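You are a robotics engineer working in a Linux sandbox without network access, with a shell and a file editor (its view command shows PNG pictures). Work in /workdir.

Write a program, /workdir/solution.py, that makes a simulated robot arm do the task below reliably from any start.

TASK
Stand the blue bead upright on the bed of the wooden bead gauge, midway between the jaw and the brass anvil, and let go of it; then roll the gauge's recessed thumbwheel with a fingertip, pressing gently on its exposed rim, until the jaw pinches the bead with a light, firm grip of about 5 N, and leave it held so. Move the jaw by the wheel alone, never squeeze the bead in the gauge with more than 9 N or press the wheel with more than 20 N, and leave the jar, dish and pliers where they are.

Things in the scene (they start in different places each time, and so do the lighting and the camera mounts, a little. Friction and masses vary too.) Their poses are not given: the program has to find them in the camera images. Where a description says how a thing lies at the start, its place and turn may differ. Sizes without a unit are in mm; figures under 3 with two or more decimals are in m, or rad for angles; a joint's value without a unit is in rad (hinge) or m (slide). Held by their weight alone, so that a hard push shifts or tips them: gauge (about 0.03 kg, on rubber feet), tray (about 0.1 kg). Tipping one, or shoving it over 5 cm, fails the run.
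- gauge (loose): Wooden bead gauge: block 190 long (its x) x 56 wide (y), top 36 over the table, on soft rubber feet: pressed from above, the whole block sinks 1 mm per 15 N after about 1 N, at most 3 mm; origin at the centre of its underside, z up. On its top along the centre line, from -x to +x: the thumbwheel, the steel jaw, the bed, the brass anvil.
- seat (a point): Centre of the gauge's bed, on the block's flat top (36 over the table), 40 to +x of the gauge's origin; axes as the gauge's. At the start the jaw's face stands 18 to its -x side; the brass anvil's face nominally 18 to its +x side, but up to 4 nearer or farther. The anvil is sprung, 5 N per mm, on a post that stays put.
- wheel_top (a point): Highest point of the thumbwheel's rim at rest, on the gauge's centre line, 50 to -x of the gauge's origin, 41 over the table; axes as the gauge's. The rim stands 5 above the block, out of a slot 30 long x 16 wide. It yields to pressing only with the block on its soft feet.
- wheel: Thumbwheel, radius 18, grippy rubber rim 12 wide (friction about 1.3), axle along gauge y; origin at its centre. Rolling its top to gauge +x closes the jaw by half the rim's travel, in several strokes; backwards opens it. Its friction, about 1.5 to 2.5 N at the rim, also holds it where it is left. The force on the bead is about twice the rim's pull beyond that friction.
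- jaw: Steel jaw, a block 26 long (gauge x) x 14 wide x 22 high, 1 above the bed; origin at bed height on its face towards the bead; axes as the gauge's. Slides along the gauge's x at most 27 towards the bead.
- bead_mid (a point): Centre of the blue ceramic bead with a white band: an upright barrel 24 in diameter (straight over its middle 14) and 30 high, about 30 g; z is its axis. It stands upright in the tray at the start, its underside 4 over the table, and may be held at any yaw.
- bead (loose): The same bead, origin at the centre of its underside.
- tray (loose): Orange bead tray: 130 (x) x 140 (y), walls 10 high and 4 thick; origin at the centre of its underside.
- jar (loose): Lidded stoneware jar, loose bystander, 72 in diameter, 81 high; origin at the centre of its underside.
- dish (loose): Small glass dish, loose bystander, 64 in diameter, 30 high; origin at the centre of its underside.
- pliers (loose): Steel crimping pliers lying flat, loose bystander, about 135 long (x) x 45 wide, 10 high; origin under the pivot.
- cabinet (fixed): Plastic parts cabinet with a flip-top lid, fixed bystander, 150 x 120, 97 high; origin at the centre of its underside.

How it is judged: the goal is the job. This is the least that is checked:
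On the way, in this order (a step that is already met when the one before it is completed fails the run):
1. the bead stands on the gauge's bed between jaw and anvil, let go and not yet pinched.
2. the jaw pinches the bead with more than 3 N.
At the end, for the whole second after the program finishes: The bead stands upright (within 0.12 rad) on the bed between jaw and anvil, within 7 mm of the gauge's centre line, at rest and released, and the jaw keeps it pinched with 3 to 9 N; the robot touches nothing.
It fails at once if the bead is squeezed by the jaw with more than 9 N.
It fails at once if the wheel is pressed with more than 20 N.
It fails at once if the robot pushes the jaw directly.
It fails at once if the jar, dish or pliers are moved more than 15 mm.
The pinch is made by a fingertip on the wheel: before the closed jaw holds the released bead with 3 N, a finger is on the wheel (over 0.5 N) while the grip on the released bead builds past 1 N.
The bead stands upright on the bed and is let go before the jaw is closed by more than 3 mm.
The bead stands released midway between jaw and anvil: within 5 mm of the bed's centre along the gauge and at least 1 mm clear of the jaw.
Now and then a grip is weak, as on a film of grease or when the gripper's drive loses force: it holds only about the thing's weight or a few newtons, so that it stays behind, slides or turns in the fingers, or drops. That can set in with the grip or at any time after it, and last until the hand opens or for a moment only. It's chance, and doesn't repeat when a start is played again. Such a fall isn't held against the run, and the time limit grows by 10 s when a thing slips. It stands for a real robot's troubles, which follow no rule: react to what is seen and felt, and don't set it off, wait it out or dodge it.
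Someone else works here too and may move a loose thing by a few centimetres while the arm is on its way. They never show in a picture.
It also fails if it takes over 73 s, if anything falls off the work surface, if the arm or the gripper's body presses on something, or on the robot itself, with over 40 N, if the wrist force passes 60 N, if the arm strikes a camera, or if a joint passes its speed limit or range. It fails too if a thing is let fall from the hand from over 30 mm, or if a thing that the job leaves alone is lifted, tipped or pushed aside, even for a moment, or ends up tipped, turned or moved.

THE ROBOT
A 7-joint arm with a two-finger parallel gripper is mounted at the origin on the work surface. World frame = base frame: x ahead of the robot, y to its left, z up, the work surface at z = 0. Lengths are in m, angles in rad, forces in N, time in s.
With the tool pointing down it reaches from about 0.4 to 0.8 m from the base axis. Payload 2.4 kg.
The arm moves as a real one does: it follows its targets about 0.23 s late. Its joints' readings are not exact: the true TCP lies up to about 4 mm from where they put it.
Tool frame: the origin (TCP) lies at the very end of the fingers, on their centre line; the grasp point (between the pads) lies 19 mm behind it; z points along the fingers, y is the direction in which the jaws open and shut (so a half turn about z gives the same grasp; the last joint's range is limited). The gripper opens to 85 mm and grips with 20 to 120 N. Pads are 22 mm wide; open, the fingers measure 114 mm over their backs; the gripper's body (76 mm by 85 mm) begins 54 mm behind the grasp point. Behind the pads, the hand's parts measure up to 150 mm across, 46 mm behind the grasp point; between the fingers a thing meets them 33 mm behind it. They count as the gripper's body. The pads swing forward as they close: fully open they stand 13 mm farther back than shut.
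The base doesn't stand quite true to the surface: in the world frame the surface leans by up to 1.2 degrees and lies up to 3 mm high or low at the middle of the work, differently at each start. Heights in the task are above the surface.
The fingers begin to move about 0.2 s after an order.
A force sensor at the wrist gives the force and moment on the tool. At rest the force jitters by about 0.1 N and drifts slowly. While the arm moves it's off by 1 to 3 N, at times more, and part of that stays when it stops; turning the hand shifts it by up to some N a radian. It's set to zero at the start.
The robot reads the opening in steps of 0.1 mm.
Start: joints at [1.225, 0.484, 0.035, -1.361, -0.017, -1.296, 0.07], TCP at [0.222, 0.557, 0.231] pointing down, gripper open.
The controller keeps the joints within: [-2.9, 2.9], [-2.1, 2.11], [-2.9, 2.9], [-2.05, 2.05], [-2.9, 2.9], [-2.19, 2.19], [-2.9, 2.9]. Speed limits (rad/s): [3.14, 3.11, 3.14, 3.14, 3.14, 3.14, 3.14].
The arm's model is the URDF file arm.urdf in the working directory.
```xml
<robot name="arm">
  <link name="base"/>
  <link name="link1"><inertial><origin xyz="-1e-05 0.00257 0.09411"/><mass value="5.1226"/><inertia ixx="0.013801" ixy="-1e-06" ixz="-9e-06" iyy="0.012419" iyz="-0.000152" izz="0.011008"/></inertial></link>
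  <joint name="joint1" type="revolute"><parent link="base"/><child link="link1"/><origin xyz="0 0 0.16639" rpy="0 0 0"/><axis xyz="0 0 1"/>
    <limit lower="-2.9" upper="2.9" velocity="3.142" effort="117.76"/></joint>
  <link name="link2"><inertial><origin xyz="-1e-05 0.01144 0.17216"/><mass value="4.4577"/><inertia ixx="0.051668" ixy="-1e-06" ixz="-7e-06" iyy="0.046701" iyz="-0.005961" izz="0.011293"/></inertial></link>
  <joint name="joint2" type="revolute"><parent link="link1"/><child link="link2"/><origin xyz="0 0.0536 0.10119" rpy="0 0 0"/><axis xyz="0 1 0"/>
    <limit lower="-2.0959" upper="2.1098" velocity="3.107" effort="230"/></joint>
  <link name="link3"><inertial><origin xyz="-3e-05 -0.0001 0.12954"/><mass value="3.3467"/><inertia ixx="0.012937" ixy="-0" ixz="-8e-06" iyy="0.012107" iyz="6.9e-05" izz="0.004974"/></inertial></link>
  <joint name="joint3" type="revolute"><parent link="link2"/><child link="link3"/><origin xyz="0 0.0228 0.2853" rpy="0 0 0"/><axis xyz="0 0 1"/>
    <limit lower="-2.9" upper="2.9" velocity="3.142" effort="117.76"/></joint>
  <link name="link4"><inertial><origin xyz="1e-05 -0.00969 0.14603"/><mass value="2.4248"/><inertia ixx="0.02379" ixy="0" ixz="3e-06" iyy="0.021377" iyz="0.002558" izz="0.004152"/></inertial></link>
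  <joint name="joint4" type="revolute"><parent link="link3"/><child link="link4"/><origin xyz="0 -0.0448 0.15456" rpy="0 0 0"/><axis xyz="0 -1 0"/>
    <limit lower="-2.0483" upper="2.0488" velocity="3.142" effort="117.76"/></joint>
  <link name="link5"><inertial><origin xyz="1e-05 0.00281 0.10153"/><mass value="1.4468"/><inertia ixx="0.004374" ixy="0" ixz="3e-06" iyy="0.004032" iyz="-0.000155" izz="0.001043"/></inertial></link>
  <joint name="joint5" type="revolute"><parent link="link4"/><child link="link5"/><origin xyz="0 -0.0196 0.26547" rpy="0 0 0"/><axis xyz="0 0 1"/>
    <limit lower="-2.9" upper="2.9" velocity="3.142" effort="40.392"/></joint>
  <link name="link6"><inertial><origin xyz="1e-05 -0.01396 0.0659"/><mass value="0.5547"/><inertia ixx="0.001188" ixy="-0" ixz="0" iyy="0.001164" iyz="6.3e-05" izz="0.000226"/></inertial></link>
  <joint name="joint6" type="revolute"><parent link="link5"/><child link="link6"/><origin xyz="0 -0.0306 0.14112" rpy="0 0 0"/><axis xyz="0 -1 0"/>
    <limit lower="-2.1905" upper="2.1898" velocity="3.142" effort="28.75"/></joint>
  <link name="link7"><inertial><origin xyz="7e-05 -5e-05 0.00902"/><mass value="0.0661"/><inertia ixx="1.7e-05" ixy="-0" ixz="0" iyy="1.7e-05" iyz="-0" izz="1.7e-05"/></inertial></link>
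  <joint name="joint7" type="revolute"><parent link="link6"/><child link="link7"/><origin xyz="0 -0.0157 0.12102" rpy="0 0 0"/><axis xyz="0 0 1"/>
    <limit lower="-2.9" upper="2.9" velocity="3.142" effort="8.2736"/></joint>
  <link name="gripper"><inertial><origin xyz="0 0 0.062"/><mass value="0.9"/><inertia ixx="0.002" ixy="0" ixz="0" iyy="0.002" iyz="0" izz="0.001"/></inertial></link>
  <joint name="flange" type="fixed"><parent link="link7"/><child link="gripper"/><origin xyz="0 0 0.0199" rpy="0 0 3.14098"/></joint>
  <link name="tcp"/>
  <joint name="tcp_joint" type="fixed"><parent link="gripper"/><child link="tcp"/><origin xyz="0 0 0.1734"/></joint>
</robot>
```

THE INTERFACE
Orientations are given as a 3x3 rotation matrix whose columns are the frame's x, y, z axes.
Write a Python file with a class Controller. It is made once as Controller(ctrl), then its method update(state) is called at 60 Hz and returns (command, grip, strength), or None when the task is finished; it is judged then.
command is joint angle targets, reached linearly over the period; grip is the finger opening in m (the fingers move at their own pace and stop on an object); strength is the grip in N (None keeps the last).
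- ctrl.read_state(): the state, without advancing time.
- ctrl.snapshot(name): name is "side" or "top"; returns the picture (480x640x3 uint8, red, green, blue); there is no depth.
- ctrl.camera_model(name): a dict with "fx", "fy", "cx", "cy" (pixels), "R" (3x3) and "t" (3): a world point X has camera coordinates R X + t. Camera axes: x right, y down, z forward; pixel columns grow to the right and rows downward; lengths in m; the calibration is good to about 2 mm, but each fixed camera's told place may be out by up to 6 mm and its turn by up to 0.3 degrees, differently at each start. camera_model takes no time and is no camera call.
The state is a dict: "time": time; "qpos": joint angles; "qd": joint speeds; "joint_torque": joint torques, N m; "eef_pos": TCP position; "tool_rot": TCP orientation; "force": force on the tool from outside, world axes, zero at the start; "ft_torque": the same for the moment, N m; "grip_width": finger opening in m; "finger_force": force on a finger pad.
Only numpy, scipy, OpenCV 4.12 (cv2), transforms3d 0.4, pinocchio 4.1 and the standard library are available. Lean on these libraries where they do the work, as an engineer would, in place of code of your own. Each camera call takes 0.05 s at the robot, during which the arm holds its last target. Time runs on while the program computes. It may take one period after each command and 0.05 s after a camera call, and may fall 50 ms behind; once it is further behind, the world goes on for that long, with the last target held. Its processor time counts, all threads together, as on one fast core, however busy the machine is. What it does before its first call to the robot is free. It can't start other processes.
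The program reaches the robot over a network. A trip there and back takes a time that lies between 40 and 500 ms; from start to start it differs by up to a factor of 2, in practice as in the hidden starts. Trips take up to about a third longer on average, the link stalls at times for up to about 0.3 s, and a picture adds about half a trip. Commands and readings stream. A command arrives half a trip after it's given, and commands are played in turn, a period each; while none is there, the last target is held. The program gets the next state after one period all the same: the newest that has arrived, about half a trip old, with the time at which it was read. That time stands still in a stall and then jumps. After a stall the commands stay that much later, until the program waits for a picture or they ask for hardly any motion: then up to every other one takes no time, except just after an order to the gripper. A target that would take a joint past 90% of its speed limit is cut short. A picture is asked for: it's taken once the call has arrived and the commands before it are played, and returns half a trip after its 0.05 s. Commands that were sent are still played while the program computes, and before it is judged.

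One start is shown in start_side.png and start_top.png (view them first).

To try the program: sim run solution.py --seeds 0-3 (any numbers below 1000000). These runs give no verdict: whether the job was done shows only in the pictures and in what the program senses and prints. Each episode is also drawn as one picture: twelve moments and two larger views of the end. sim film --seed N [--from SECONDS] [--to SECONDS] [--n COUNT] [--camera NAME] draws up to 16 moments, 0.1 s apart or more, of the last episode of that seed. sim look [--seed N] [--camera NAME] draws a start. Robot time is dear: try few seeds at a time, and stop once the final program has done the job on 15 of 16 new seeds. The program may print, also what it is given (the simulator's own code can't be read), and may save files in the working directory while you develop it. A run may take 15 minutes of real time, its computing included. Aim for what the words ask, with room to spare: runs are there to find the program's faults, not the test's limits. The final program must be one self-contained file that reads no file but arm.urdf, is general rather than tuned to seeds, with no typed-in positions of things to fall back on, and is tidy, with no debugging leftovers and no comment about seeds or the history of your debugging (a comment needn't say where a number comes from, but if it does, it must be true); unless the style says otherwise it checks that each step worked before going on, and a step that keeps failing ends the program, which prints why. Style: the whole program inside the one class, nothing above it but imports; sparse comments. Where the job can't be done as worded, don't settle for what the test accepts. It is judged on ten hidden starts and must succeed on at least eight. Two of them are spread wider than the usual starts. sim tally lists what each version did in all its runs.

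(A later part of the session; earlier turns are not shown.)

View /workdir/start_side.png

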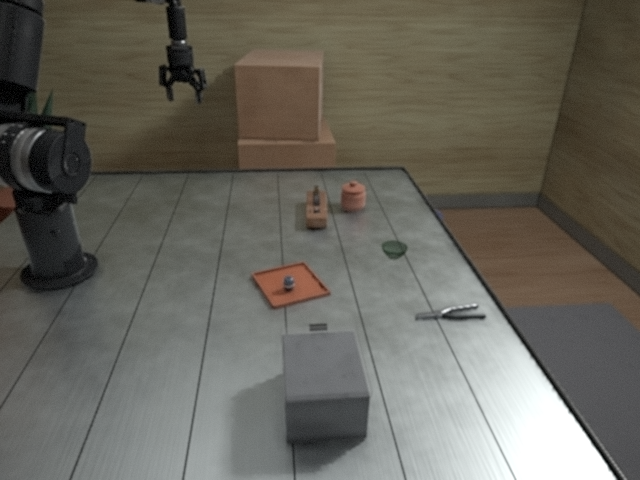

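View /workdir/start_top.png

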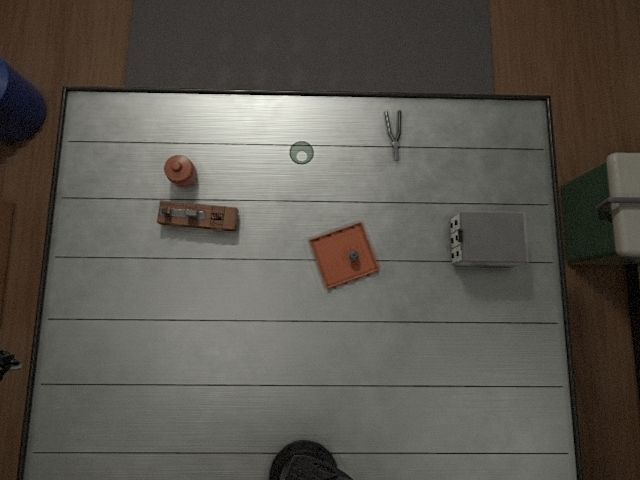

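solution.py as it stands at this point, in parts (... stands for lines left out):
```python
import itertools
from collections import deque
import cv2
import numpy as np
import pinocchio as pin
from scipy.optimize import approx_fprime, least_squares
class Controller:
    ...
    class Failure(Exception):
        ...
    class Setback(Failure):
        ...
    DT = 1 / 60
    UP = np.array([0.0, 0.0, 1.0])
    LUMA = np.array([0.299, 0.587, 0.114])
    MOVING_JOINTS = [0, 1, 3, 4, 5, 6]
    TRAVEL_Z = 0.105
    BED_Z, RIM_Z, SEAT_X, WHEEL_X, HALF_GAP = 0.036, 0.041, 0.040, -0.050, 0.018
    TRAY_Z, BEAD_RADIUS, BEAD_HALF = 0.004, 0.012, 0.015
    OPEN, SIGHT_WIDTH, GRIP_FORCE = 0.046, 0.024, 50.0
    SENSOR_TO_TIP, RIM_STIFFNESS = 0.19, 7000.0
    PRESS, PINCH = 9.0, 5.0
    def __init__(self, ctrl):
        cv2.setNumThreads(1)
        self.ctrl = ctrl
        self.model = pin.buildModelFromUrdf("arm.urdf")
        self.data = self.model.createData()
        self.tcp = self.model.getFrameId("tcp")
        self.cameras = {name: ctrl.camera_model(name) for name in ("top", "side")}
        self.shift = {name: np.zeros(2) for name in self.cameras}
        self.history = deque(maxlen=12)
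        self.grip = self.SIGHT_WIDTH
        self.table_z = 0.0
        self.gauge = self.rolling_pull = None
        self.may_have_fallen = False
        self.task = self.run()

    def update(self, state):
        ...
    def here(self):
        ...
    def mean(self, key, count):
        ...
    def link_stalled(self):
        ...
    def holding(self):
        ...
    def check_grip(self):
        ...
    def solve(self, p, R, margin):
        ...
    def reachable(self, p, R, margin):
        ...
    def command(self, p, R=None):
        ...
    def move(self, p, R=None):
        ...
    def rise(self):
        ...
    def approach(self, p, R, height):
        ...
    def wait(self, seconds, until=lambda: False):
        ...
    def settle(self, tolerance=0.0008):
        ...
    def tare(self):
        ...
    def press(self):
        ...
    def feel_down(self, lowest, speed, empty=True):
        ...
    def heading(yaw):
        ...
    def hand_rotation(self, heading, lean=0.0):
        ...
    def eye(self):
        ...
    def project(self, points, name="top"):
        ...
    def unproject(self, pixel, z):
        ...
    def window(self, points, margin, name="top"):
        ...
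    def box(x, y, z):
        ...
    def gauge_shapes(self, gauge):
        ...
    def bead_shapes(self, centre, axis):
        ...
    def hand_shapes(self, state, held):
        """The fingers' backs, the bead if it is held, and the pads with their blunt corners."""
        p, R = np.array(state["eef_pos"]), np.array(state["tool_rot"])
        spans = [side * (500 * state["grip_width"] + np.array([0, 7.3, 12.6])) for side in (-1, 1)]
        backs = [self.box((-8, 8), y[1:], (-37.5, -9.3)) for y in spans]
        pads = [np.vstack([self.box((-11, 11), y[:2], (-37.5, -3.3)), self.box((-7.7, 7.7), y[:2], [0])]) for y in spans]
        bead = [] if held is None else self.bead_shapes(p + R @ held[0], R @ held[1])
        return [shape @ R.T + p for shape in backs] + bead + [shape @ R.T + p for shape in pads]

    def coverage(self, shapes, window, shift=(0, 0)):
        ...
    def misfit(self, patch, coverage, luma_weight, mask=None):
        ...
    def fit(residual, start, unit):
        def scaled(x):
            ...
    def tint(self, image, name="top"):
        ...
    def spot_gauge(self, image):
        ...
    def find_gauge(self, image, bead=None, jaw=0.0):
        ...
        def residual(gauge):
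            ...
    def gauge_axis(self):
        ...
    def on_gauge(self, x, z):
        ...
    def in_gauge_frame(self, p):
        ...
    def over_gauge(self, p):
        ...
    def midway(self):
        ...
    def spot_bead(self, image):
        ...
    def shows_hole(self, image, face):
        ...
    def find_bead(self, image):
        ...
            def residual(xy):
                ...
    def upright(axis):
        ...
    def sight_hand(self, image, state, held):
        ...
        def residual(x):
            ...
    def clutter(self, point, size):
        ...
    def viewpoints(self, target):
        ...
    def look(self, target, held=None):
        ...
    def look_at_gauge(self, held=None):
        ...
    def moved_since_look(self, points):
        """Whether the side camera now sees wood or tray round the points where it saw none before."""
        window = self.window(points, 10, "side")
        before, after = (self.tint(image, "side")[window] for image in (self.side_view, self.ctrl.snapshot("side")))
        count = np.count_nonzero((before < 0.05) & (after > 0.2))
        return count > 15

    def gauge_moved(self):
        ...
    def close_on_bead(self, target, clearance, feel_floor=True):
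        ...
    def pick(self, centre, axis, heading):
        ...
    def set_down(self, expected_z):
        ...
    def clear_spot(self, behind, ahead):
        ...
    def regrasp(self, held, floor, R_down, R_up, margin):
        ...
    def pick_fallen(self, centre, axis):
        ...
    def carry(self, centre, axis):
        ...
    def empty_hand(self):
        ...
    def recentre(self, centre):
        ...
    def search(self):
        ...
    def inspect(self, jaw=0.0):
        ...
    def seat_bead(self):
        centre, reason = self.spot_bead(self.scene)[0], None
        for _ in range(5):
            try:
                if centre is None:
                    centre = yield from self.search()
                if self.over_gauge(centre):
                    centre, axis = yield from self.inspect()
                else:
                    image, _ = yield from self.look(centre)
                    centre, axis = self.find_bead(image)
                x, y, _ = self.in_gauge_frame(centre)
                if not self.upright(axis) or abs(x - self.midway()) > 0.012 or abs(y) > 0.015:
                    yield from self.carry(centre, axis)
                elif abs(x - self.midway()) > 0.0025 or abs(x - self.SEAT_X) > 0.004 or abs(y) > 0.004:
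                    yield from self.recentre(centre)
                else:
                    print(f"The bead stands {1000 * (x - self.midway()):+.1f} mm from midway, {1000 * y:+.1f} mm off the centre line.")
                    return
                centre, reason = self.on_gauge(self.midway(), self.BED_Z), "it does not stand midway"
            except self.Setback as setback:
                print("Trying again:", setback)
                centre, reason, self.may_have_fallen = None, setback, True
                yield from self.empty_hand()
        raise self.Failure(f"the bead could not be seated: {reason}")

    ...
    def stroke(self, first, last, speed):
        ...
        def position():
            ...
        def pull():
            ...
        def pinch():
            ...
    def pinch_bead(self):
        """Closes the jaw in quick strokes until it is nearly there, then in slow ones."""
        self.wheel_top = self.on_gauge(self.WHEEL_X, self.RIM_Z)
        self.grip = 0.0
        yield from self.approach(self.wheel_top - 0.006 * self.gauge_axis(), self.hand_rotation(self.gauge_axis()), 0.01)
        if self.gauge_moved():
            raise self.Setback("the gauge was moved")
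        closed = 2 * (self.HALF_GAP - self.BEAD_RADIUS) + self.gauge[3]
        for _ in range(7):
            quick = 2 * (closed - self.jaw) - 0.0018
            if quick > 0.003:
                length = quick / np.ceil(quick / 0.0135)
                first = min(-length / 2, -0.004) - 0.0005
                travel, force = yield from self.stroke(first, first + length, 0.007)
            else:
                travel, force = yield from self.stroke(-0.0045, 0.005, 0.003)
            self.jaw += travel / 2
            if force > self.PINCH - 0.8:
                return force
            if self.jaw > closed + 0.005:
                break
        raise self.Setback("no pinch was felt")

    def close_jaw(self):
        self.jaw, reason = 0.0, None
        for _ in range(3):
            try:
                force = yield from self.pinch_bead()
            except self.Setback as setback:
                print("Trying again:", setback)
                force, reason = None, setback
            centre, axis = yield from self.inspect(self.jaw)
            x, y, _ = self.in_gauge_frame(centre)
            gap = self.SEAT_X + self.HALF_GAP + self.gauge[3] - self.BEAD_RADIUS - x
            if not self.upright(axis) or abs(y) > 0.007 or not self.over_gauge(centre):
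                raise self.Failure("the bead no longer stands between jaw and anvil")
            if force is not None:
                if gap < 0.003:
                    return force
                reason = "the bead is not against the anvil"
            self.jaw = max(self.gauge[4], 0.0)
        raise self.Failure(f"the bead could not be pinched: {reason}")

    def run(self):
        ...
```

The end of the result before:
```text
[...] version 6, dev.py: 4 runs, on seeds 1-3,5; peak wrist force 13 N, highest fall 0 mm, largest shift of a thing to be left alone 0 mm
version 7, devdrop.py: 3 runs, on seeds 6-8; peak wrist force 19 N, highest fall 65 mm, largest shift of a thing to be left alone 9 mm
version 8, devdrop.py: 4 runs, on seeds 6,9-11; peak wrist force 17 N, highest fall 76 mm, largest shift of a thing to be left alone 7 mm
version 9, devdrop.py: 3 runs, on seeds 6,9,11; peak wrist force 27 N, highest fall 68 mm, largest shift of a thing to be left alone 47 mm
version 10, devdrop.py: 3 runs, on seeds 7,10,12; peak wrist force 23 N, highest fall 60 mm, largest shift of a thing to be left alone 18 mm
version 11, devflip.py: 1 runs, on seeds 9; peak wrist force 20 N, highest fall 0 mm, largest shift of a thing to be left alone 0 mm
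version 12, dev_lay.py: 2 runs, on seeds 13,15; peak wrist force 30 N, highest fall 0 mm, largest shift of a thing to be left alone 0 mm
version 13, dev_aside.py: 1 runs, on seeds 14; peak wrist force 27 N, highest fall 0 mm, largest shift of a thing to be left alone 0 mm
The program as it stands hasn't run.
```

```bash
cd /workdir && python3 - <<'E'
s=open('solution.py').read()
s=s.replace('''                    print(f"The bead stands {1000 * (x - self.midway()):+.1f} mm from midway, {1000 * y:+.1f} mm off the centre line.")
''','''                    print(f"The bead stands {1000 * np.hypot(x - self.midway(), y):.1f} mm from midway.")
''')
s=s.replace('''        count = np.count_nonzero((before < 0.05) & (after > 0.2))
        return count > 15
''','''        return np.count_nonzero((before < 0.05) & (after > 0.2)) > 15
''')
s=s.replace('''        self.table_z = 0.0
        self.gauge = self.rolling_pull = None
''','''        self.table_z = self.jaw = 0.0
        self.state = self.q = self.p = self.R = self.home = self.zero_force = self.zero_moment = None
        self.scene = self.side_view = self.gauge = self.wheel_top = self.rolling_pull = None
''')
s=s.replace('''        self.jaw, reason = 0.0, None
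        for _ in range(3):''','''        reason = None
        for _ in range(3):''')
s=s.replace('''        pads = [np.vstack([self.box((-11, 11), y[:2], (-37.5, -3.3)), self.box((-7.7, 7.7), y[:2], [0])]) for y in spans]
''','''        pads = [np.r_[self.box((-11, 11), y[:2], (-37.5, -3.3)), self.box((-7.7, 7.7), y[:2], [0])] for y in spans]
''')
s=s.replace('''        yield from self.approach(self.wheel_top - 0.006 * self.gauge_axis(), self.hand_rotation(self.gauge_axis()), 0.01)
''','''        axis = self.gauge_axis()
        yield from self.approach(self.wheel_top - 0.006 * axis, self.hand_rotation(axis), 0.01)
''')
open('solution.py','w').write(s)
E
awk 'length>120{print NR": "length}' solution.py; python3 -m py_compile solution.py && sim run solution.py --seeds 100-103
```

```text
seed 100: ran (42.03 s, 0.74 s of it while the program computed)
  peaks (forces smoothed over 0.04 s; joint_speed as a share of its limit): {'wrist_N': 12.02, 'joint_speed': 0.55}
  printed:
    The bead stands 1.3 mm from midway.
    Done: the jaw holds the bead with about 5.1 N.
seed 101: ran (46.67 s, 0.61 s of it while the program computed)
  peaks (forces smoothed over 0.04 s; joint_speed as a share of its limit): {'wrist_N': 11.03, 'joint_speed': 0.61}
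  printed:
    The bead stands 0.4 mm from midway.
    Done: the jaw holds the bead with about 4.9 N.
seed 102: ran (44.49 s, 0.72 s of it while the program computed)
  peaks (forces smoothed over 0.04 s; joint_speed as a share of its limit): {'wrist_N': 15.91, 'joint_speed': 0.69}; upsets: ['gauge was moved 26 mm at 11.1 s']
  printed:
    The bead stands 1.2 mm from midway.
    Done: the jaw holds the bead with about 5.1 N.
seed 103: ran (43.69 s, 0.65 s of it while the program computed)
  peaks (forces smoothed over 0.04 s; joint_speed as a share of its limit): {'wrist_N': 12.8, 'joint_speed': 0.75}; upsets: ['gauge was moved 18 mm at 1.6 s']
  printed:
    The bead stands 1.3 mm from midway.
    Done: the jaw holds the bead with about 5.4 N.
seed 100 drawn, picture: /workdir/pics/film_37_100.png
seed 101 drawn, picture: /workdir/pics/film_37_101.png
seed 102 drawn, picture: /workdir/pics/film_37_102.png
seed 103 drawn, picture: /workdir/pics/film_37_103.png
4 run
```

View /workdir/pics/film_37_100.png

View /workdir/pics/film_37_102.png

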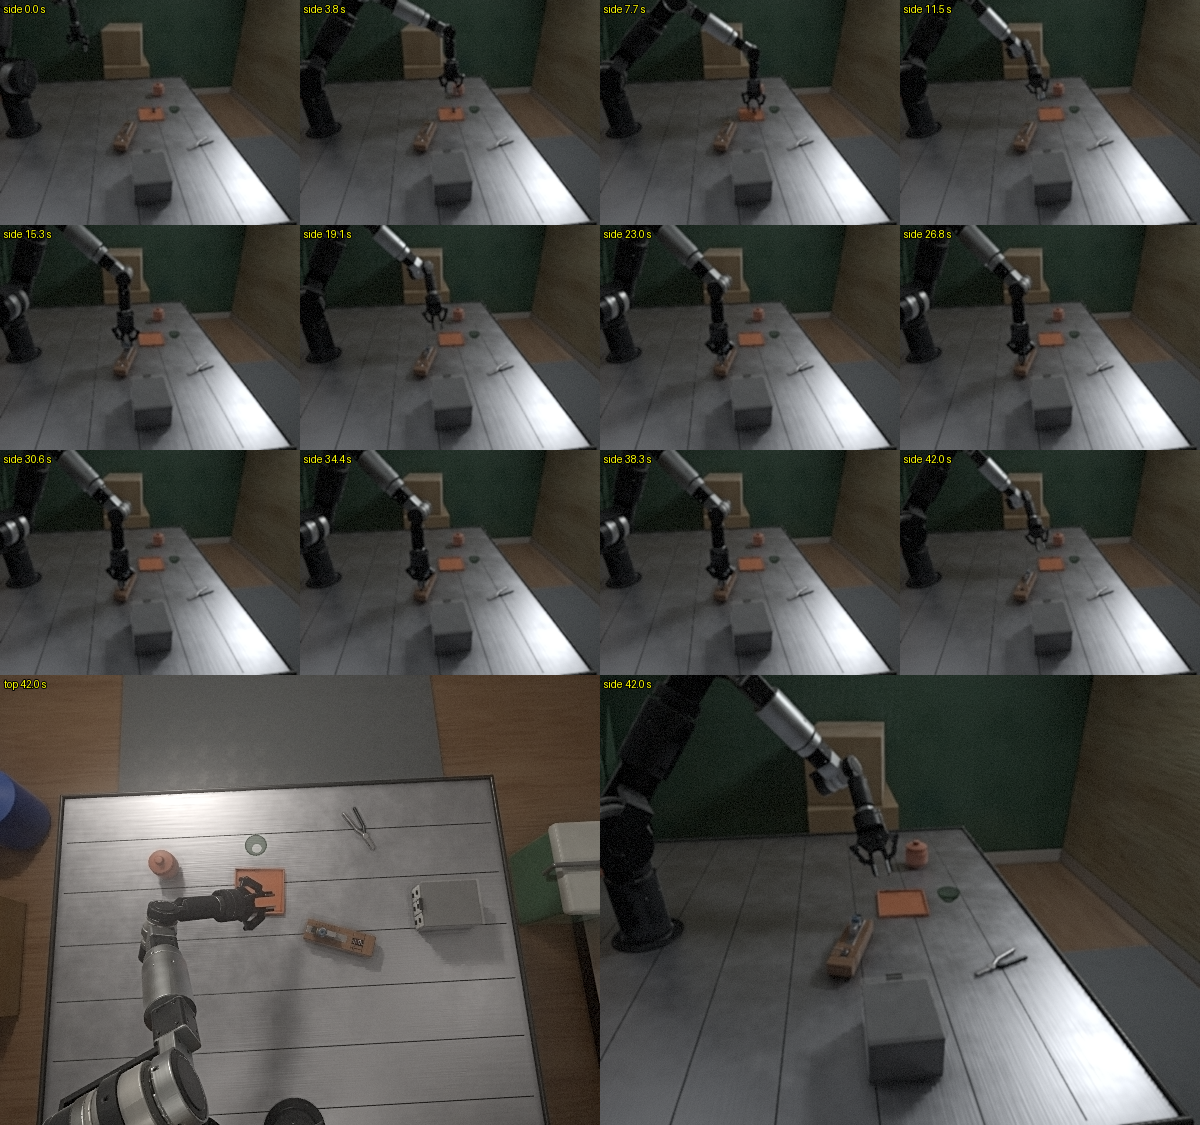

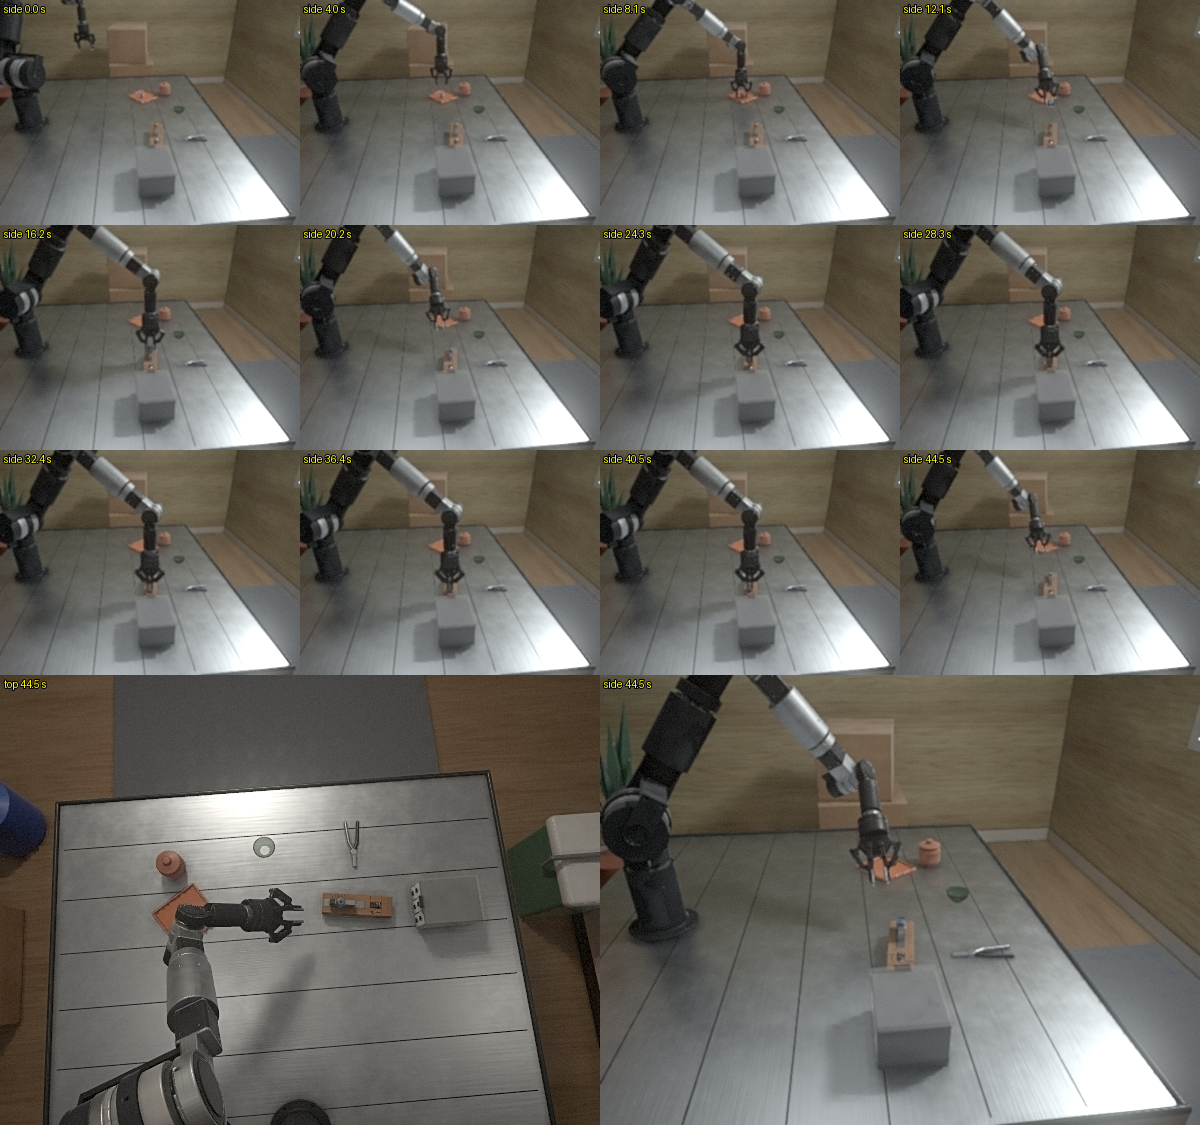

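```bash
cd /workdir && sim run solution.py --seeds 104-109
```

```text
seed 104: ran (41.66 s, 0.8 s of it while the program computed)
  peaks (forces smoothed over 0.04 s; joint_speed as a share of its limit): {'wrist_N': 10.77, 'joint_speed': 0.54}
  printed:
    The bead stands 0.6 mm from midway.
    Done: the jaw holds the bead with about 4.9 N.
seed 105: ran (40.95 s, 0.47 s of it while the program computed)
  peaks (forces smoothed over 0.04 s; joint_speed as a share of its limit): {'wrist_N': 14.04, 'joint_speed': 0.65}; upsets: ['gauge was moved 29 mm at 10.1 s']
  printed:
    The bead stands 0.8 mm from midway.
    Done: the jaw holds the bead with about 5.2 N.
seed 106: ran (40.85 s, 0.78 s of it while the program computed)
  peaks (forces smoothed over 0.04 s; joint_speed as a share of its limit): {'wrist_N': 11.19, 'joint_speed': 0.57}
  printed:
    The bead stands 0.8 mm from midway.
    Done: the jaw holds the bead with about 5.1 N.
seed 107: ran (45.57 s, 0.7 s of it while the program computed)
  peaks (forces smoothed over 0.04 s; joint_speed as a share of its limit): {'wrist_N': 15.82, 'joint_speed': 0.83}
  printed:
    The bead stands 1.8 mm from midway.
    Done: the jaw holds the bead with about 5.0 N.
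seed 108: ran (42.78 s, 0.49 s of it while the program computed)
  peaks (forces smoothed over 0.04 s; joint_speed as a share of its limit): {'wrist_N': 12.45, 'joint_speed': 0.79}; upsets: ['gauge was moved 27 mm at 10.3 s']
  printed:
    The bead stands 1.4 mm from midway.
    Done: the jaw holds the bead with about 4.9 N.
seed 109: ran (40.69 s, 0.6 s of it while the program computed)
  peaks (forces smoothed over 0.04 s; joint_speed as a share of its limit): {'wrist_N': 18.15, 'joint_speed': 0.6}
  printed:
    The bead stands 1.4 mm from midway.
    Done: the jaw holds the bead with about 4.9 N.
seed 104 drawn, picture: /workdir/pics/film_43_104.png
seed 105 drawn, picture: /workdir/pics/film_43_105.png
seed 106 drawn, picture: /workdir/pics/film_43_106.png
seed 107 drawn, picture: /workdir/pics/film_43_107.png
seed 108 drawn, picture: /workdir/pics/film_43_108.png
seed 109 drawn, picture: /workdir/pics/film_43_109.png
6 run
```

```bash
cd /workdir && cat > wrap2.txt <<'E'


Base = Controller


class Controller(Base):
    def __init__(self, ctrl):
        super().__init__(ctrl)
        self.log = []

    def update(self, state):
        out = super().update(state)
        self.log.append((state["time"], *state["eef_pos"], *state["force"], *self.p, self.wheel_top is not None,
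                         0 if self.zero_force is None else self.zero_force[2], np.abs(state["qd"]).max(), np.abs(state["qd"]).argmax()))
        if out is None:
            import time
            L = np.array(self.log, float)
            np.save(f"d/f_{int(time.time()*1000)%10**8}.npy", L)
            for w in (0, 1):
                M = L[L[:, 10] == w]
                if len(M):
                    i = M[:, 6].argmax()
                    print("wheel" if w else "other", "peak fz", round(M[i, 6], 1), "net", round(M[i, 6] - M[i, 11], 1), "at", round(M[i, 0], 2))
            i = L[:, 12].argmax()
            print("qd", L[i, 12], L[i, 13], L[i, 0])
        return out
E
cat solution.py wrap2.txt > dev.py && sim run dev.py --seeds 107,109
```

View /workdir/pics/film_43_109.png

```text
seed 107: ran (42.67 s, 0.55 s of it while the program computed)
  peaks (forces smoothed over 0.04 s; joint_speed as a share of its limit): {'wrist_N': 15.86, 'joint_speed': 0.83}
  printed:
    The bead stands 1.2 mm from midway.
    Done: the jaw holds the bead with about 5.0 N.
    other peak fz 17.6 net 17.6 at 8.44
    wheel peak fz 11.9 net 12.1 at 29.88
    qd 2.604554038296219 6.0 20.7417
seed 109: ran (40.73 s, 0.4 s of it while the program computed)
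  peaks (forces smoothed over 0.04 s; joint_speed as a share of its limit): {'wrist_N': 16.45, 'joint_speed': 0.6}
  printed:
    The bead stands 1.4 mm from midway.
    Done: the jaw holds the bead with about 5.0 N.
    other peak fz 17.6 net 17.3 at 8.58
    wheel peak fz 11.5 net 11.1 at 26.55
    qd 1.877145392939569 6.0 3.625
seed 107 drawn, picture: /workdir/pics/film_45_107.png
seed 109 drawn, picture: /workdir/pics/film_45_109.png
2 run
```

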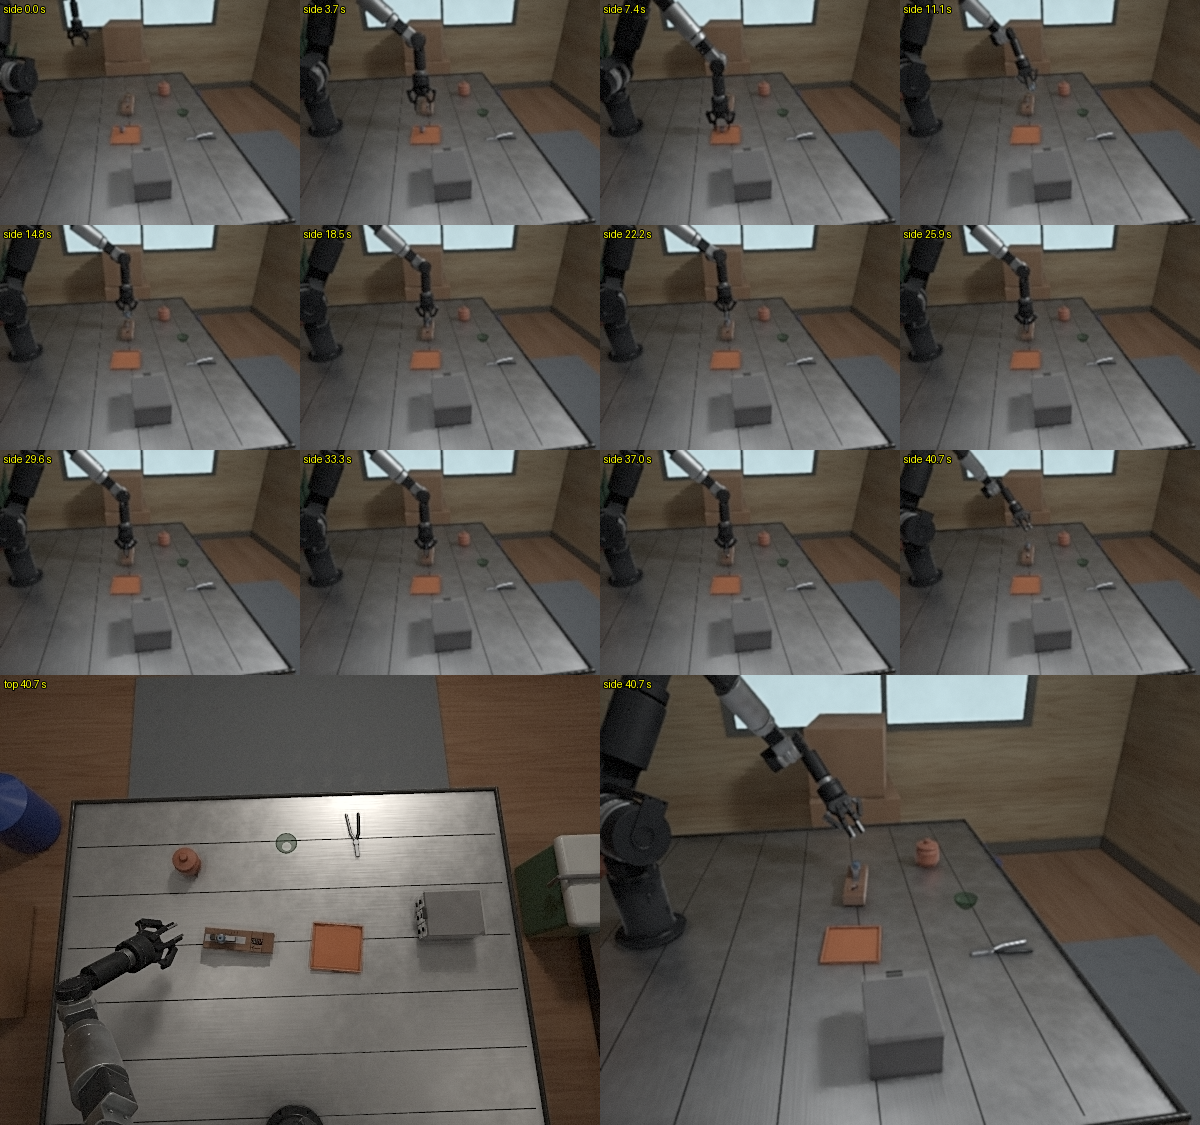

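```bash
cd /workdir && sim run solution.py --seeds 113,114,116,117,119,121
```

```text
seed 113: ran (40.72 s, 0.78 s of it while the program computed)
  peaks (forces smoothed over 0.04 s; joint_speed as a share of its limit): {'wrist_N': 11.98, 'joint_speed': 0.8}
  printed:
    The bead stands 0.2 mm from midway.
    Done: the jaw holds the bead with about 5.0 N.
seed 114: ran (41.64 s, 0.64 s of it while the program computed)
  peaks (forces smoothed over 0.04 s; joint_speed as a share of its limit): {'wrist_N': 15.96, 'joint_speed': 0.74}
  printed:
    The bead stands 1.0 mm from midway.
    Done: the jaw holds the bead with about 4.9 N.
seed 116: ran (39.28 s, 0.6 s of it while the program computed)
  peaks (forces smoothed over 0.04 s; joint_speed as a share of its limit): {'wrist_N': 13.09, 'joint_speed': 0.81}
  printed:
    The bead stands 1.4 mm from midway.
    Done: the jaw holds the bead with about 5.0 N.
seed 117: ran (42.49 s, 0.64 s of it while the program computed)
  peaks (forces smoothed over 0.04 s; joint_speed as a share of its limit): {'wrist_N': 11.46, 'joint_speed': 0.52}; upsets: ['gauge was moved 29 mm at 2.0 s']
  printed:
    The bead stands 0.4 mm from midway.
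    Done: the jaw holds the bead with about 4.9 N.
seed 119: ran (43.03 s, 0.53 s of it while the program computed)
  peaks (forces smoothed over 0.04 s; joint_speed as a share of its limit): {'wrist_N': 19.29, 'joint_speed': 0.52}; upsets: ['gauge was moved 27 mm at 6.8 s']
  printed:
    The bead stands 0.8 mm from midway.
    Done: the jaw holds the bead with about 5.0 N.
seed 121: ran (40.81 s, 0.56 s of it while the program computed)
  peaks (forces smoothed over 0.04 s; joint_speed as a share of its limit): {'wrist_N': 13.29, 'joint_speed': 0.76}; upsets: ['gauge was moved 15 mm at 10.6 s']
  printed:
    The bead stands 1.0 mm from midway.
    Done: the jaw holds the bead with about 5.0 N.
seed 113 drawn, picture: /workdir/pics/film_51_113.png
seed 114 drawn, picture: /workdir/pics/film_51_114.png
seed 116 drawn, picture: /workdir/pics/film_51_116.png
seed 117 drawn, picture: /workdir/pics/film_51_117.png
seed 119 drawn, picture: /workdir/pics/film_51_119.png
seed 121 drawn, picture: /workdir/pics/film_51_121.png
6 run
```

```bash
cd /workdir && cat > m.py <<'E'
import cv2, numpy as np
fs=[f"pics/film_37_{s}.png" for s in range(100,104)]+[f"pics/film_43_{s}.png" for s in range(104,110)]+[f"pics/film_51_{s}.png" for s in (113,114,116,117,119,121)]
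tiles=[]
for f in fs:
    im=cv2.imread(f); top=im[675:,:600]; side=im[675:,600:]
    row=[]
    for v,roi in ((top,(130,180,430,320)),(side,(200,130,350,330))):
        g=v.astype(np.float32); b=cv2.GaussianBlur(g[...,0]-g[...,2],(0,0),2)
        b=b-0.5*cv2.GaussianBlur(g[...,0]-g[...,2],(0,0),9)
        m=np.full(b.shape,-99,np.float32); m[roi[1]:roi[3],roi[0]:roi[2]]=b[roi[1]:roi[3],roi[0]:roi[2]]
        x,y=cv2.minMaxLoc(m)[3]
        w=36 if v is top else 20
        c=v[y-24:y+24,x-w:x+w]
        c=cv2.resize(c,None,fx=4,fy=4,interpolation=cv2.INTER_CUBIC)
        row.append(np.clip(c*(150/np.percentile(c,80)),0,255).astype(np.uint8))
    t=np.hstack(row); cv2.putText(t,f[-7:-4],(4,16),0,0.6,(0,255,255),2); tiles.append(t)
cv2.imwrite("pics/ends.png",np.vstack([np.hstack(tiles[i:i+4]) for i in range(0,16,4)]))
E
python3 m.py; sim tally | tail -4
```

View /workdir/pics/ends.png

```text
version 12, dev_lay.py: 2 runs, on seeds 13,15; peak wrist force 30 N, highest fall 0 mm, largest shift of a thing to be left alone 0 mm
version 13, dev_aside.py: 1 runs, on seeds 14; peak wrist force 27 N, highest fall 0 mm, largest shift of a thing to be left alone 0 mm
version 14, solution.py as it stands: 16 runs, on seeds 100-109,113-114,116-117,119,121; peak wrist force 19 N, highest fall 0 mm, largest shift of a thing to be left alone 0 mm
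version 15, dev.py: 2 runs, on seeds 107,109; peak wrist force 16 N, highest fall 0 mm, largest shift of a thing to be left alone 0 mm
```

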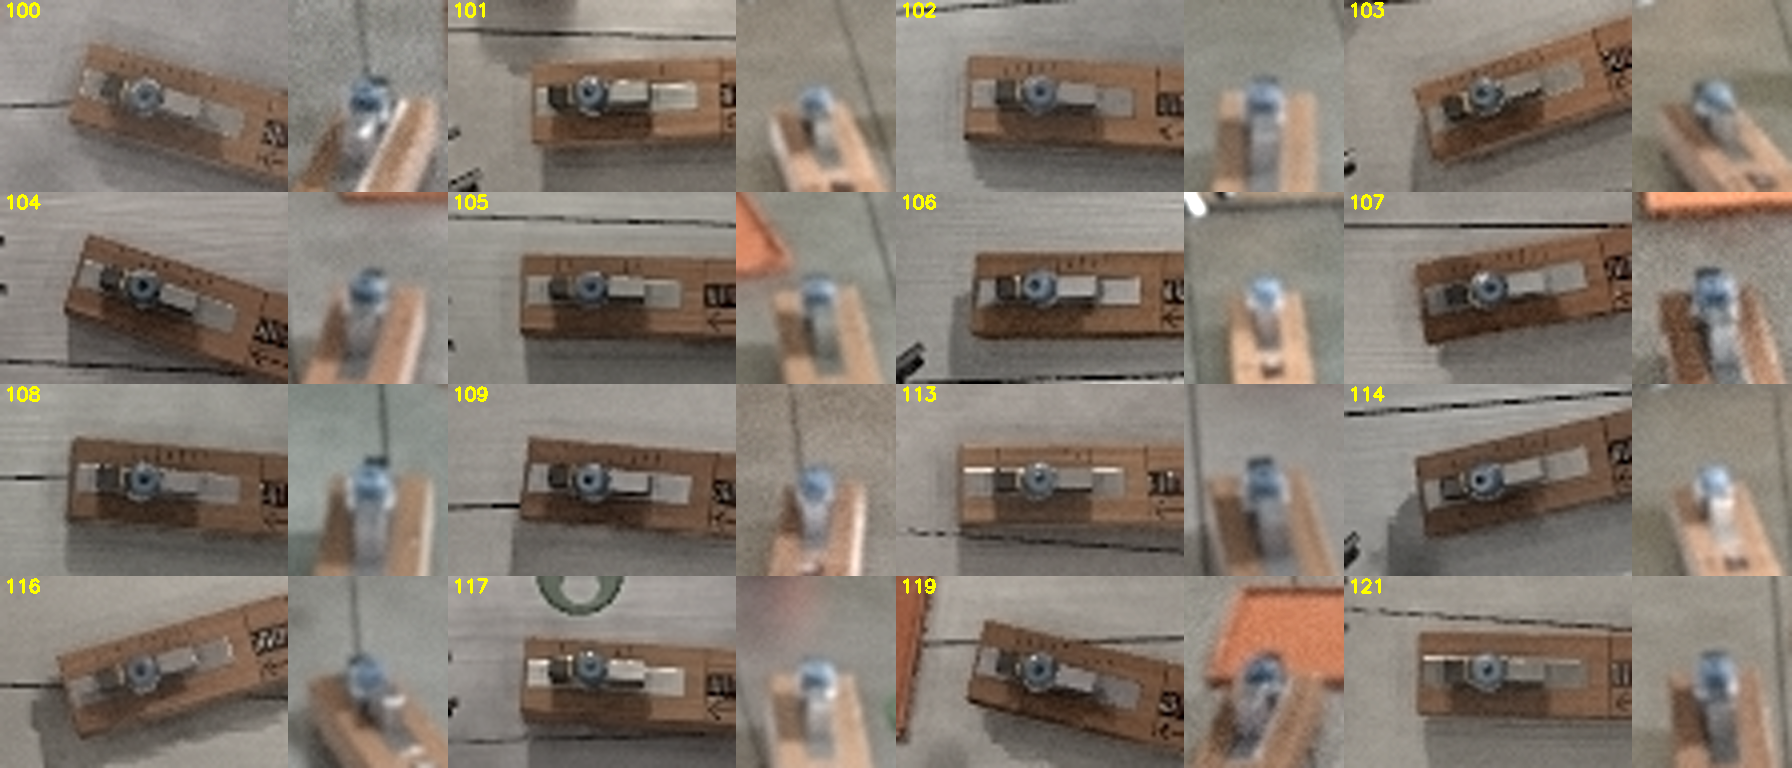

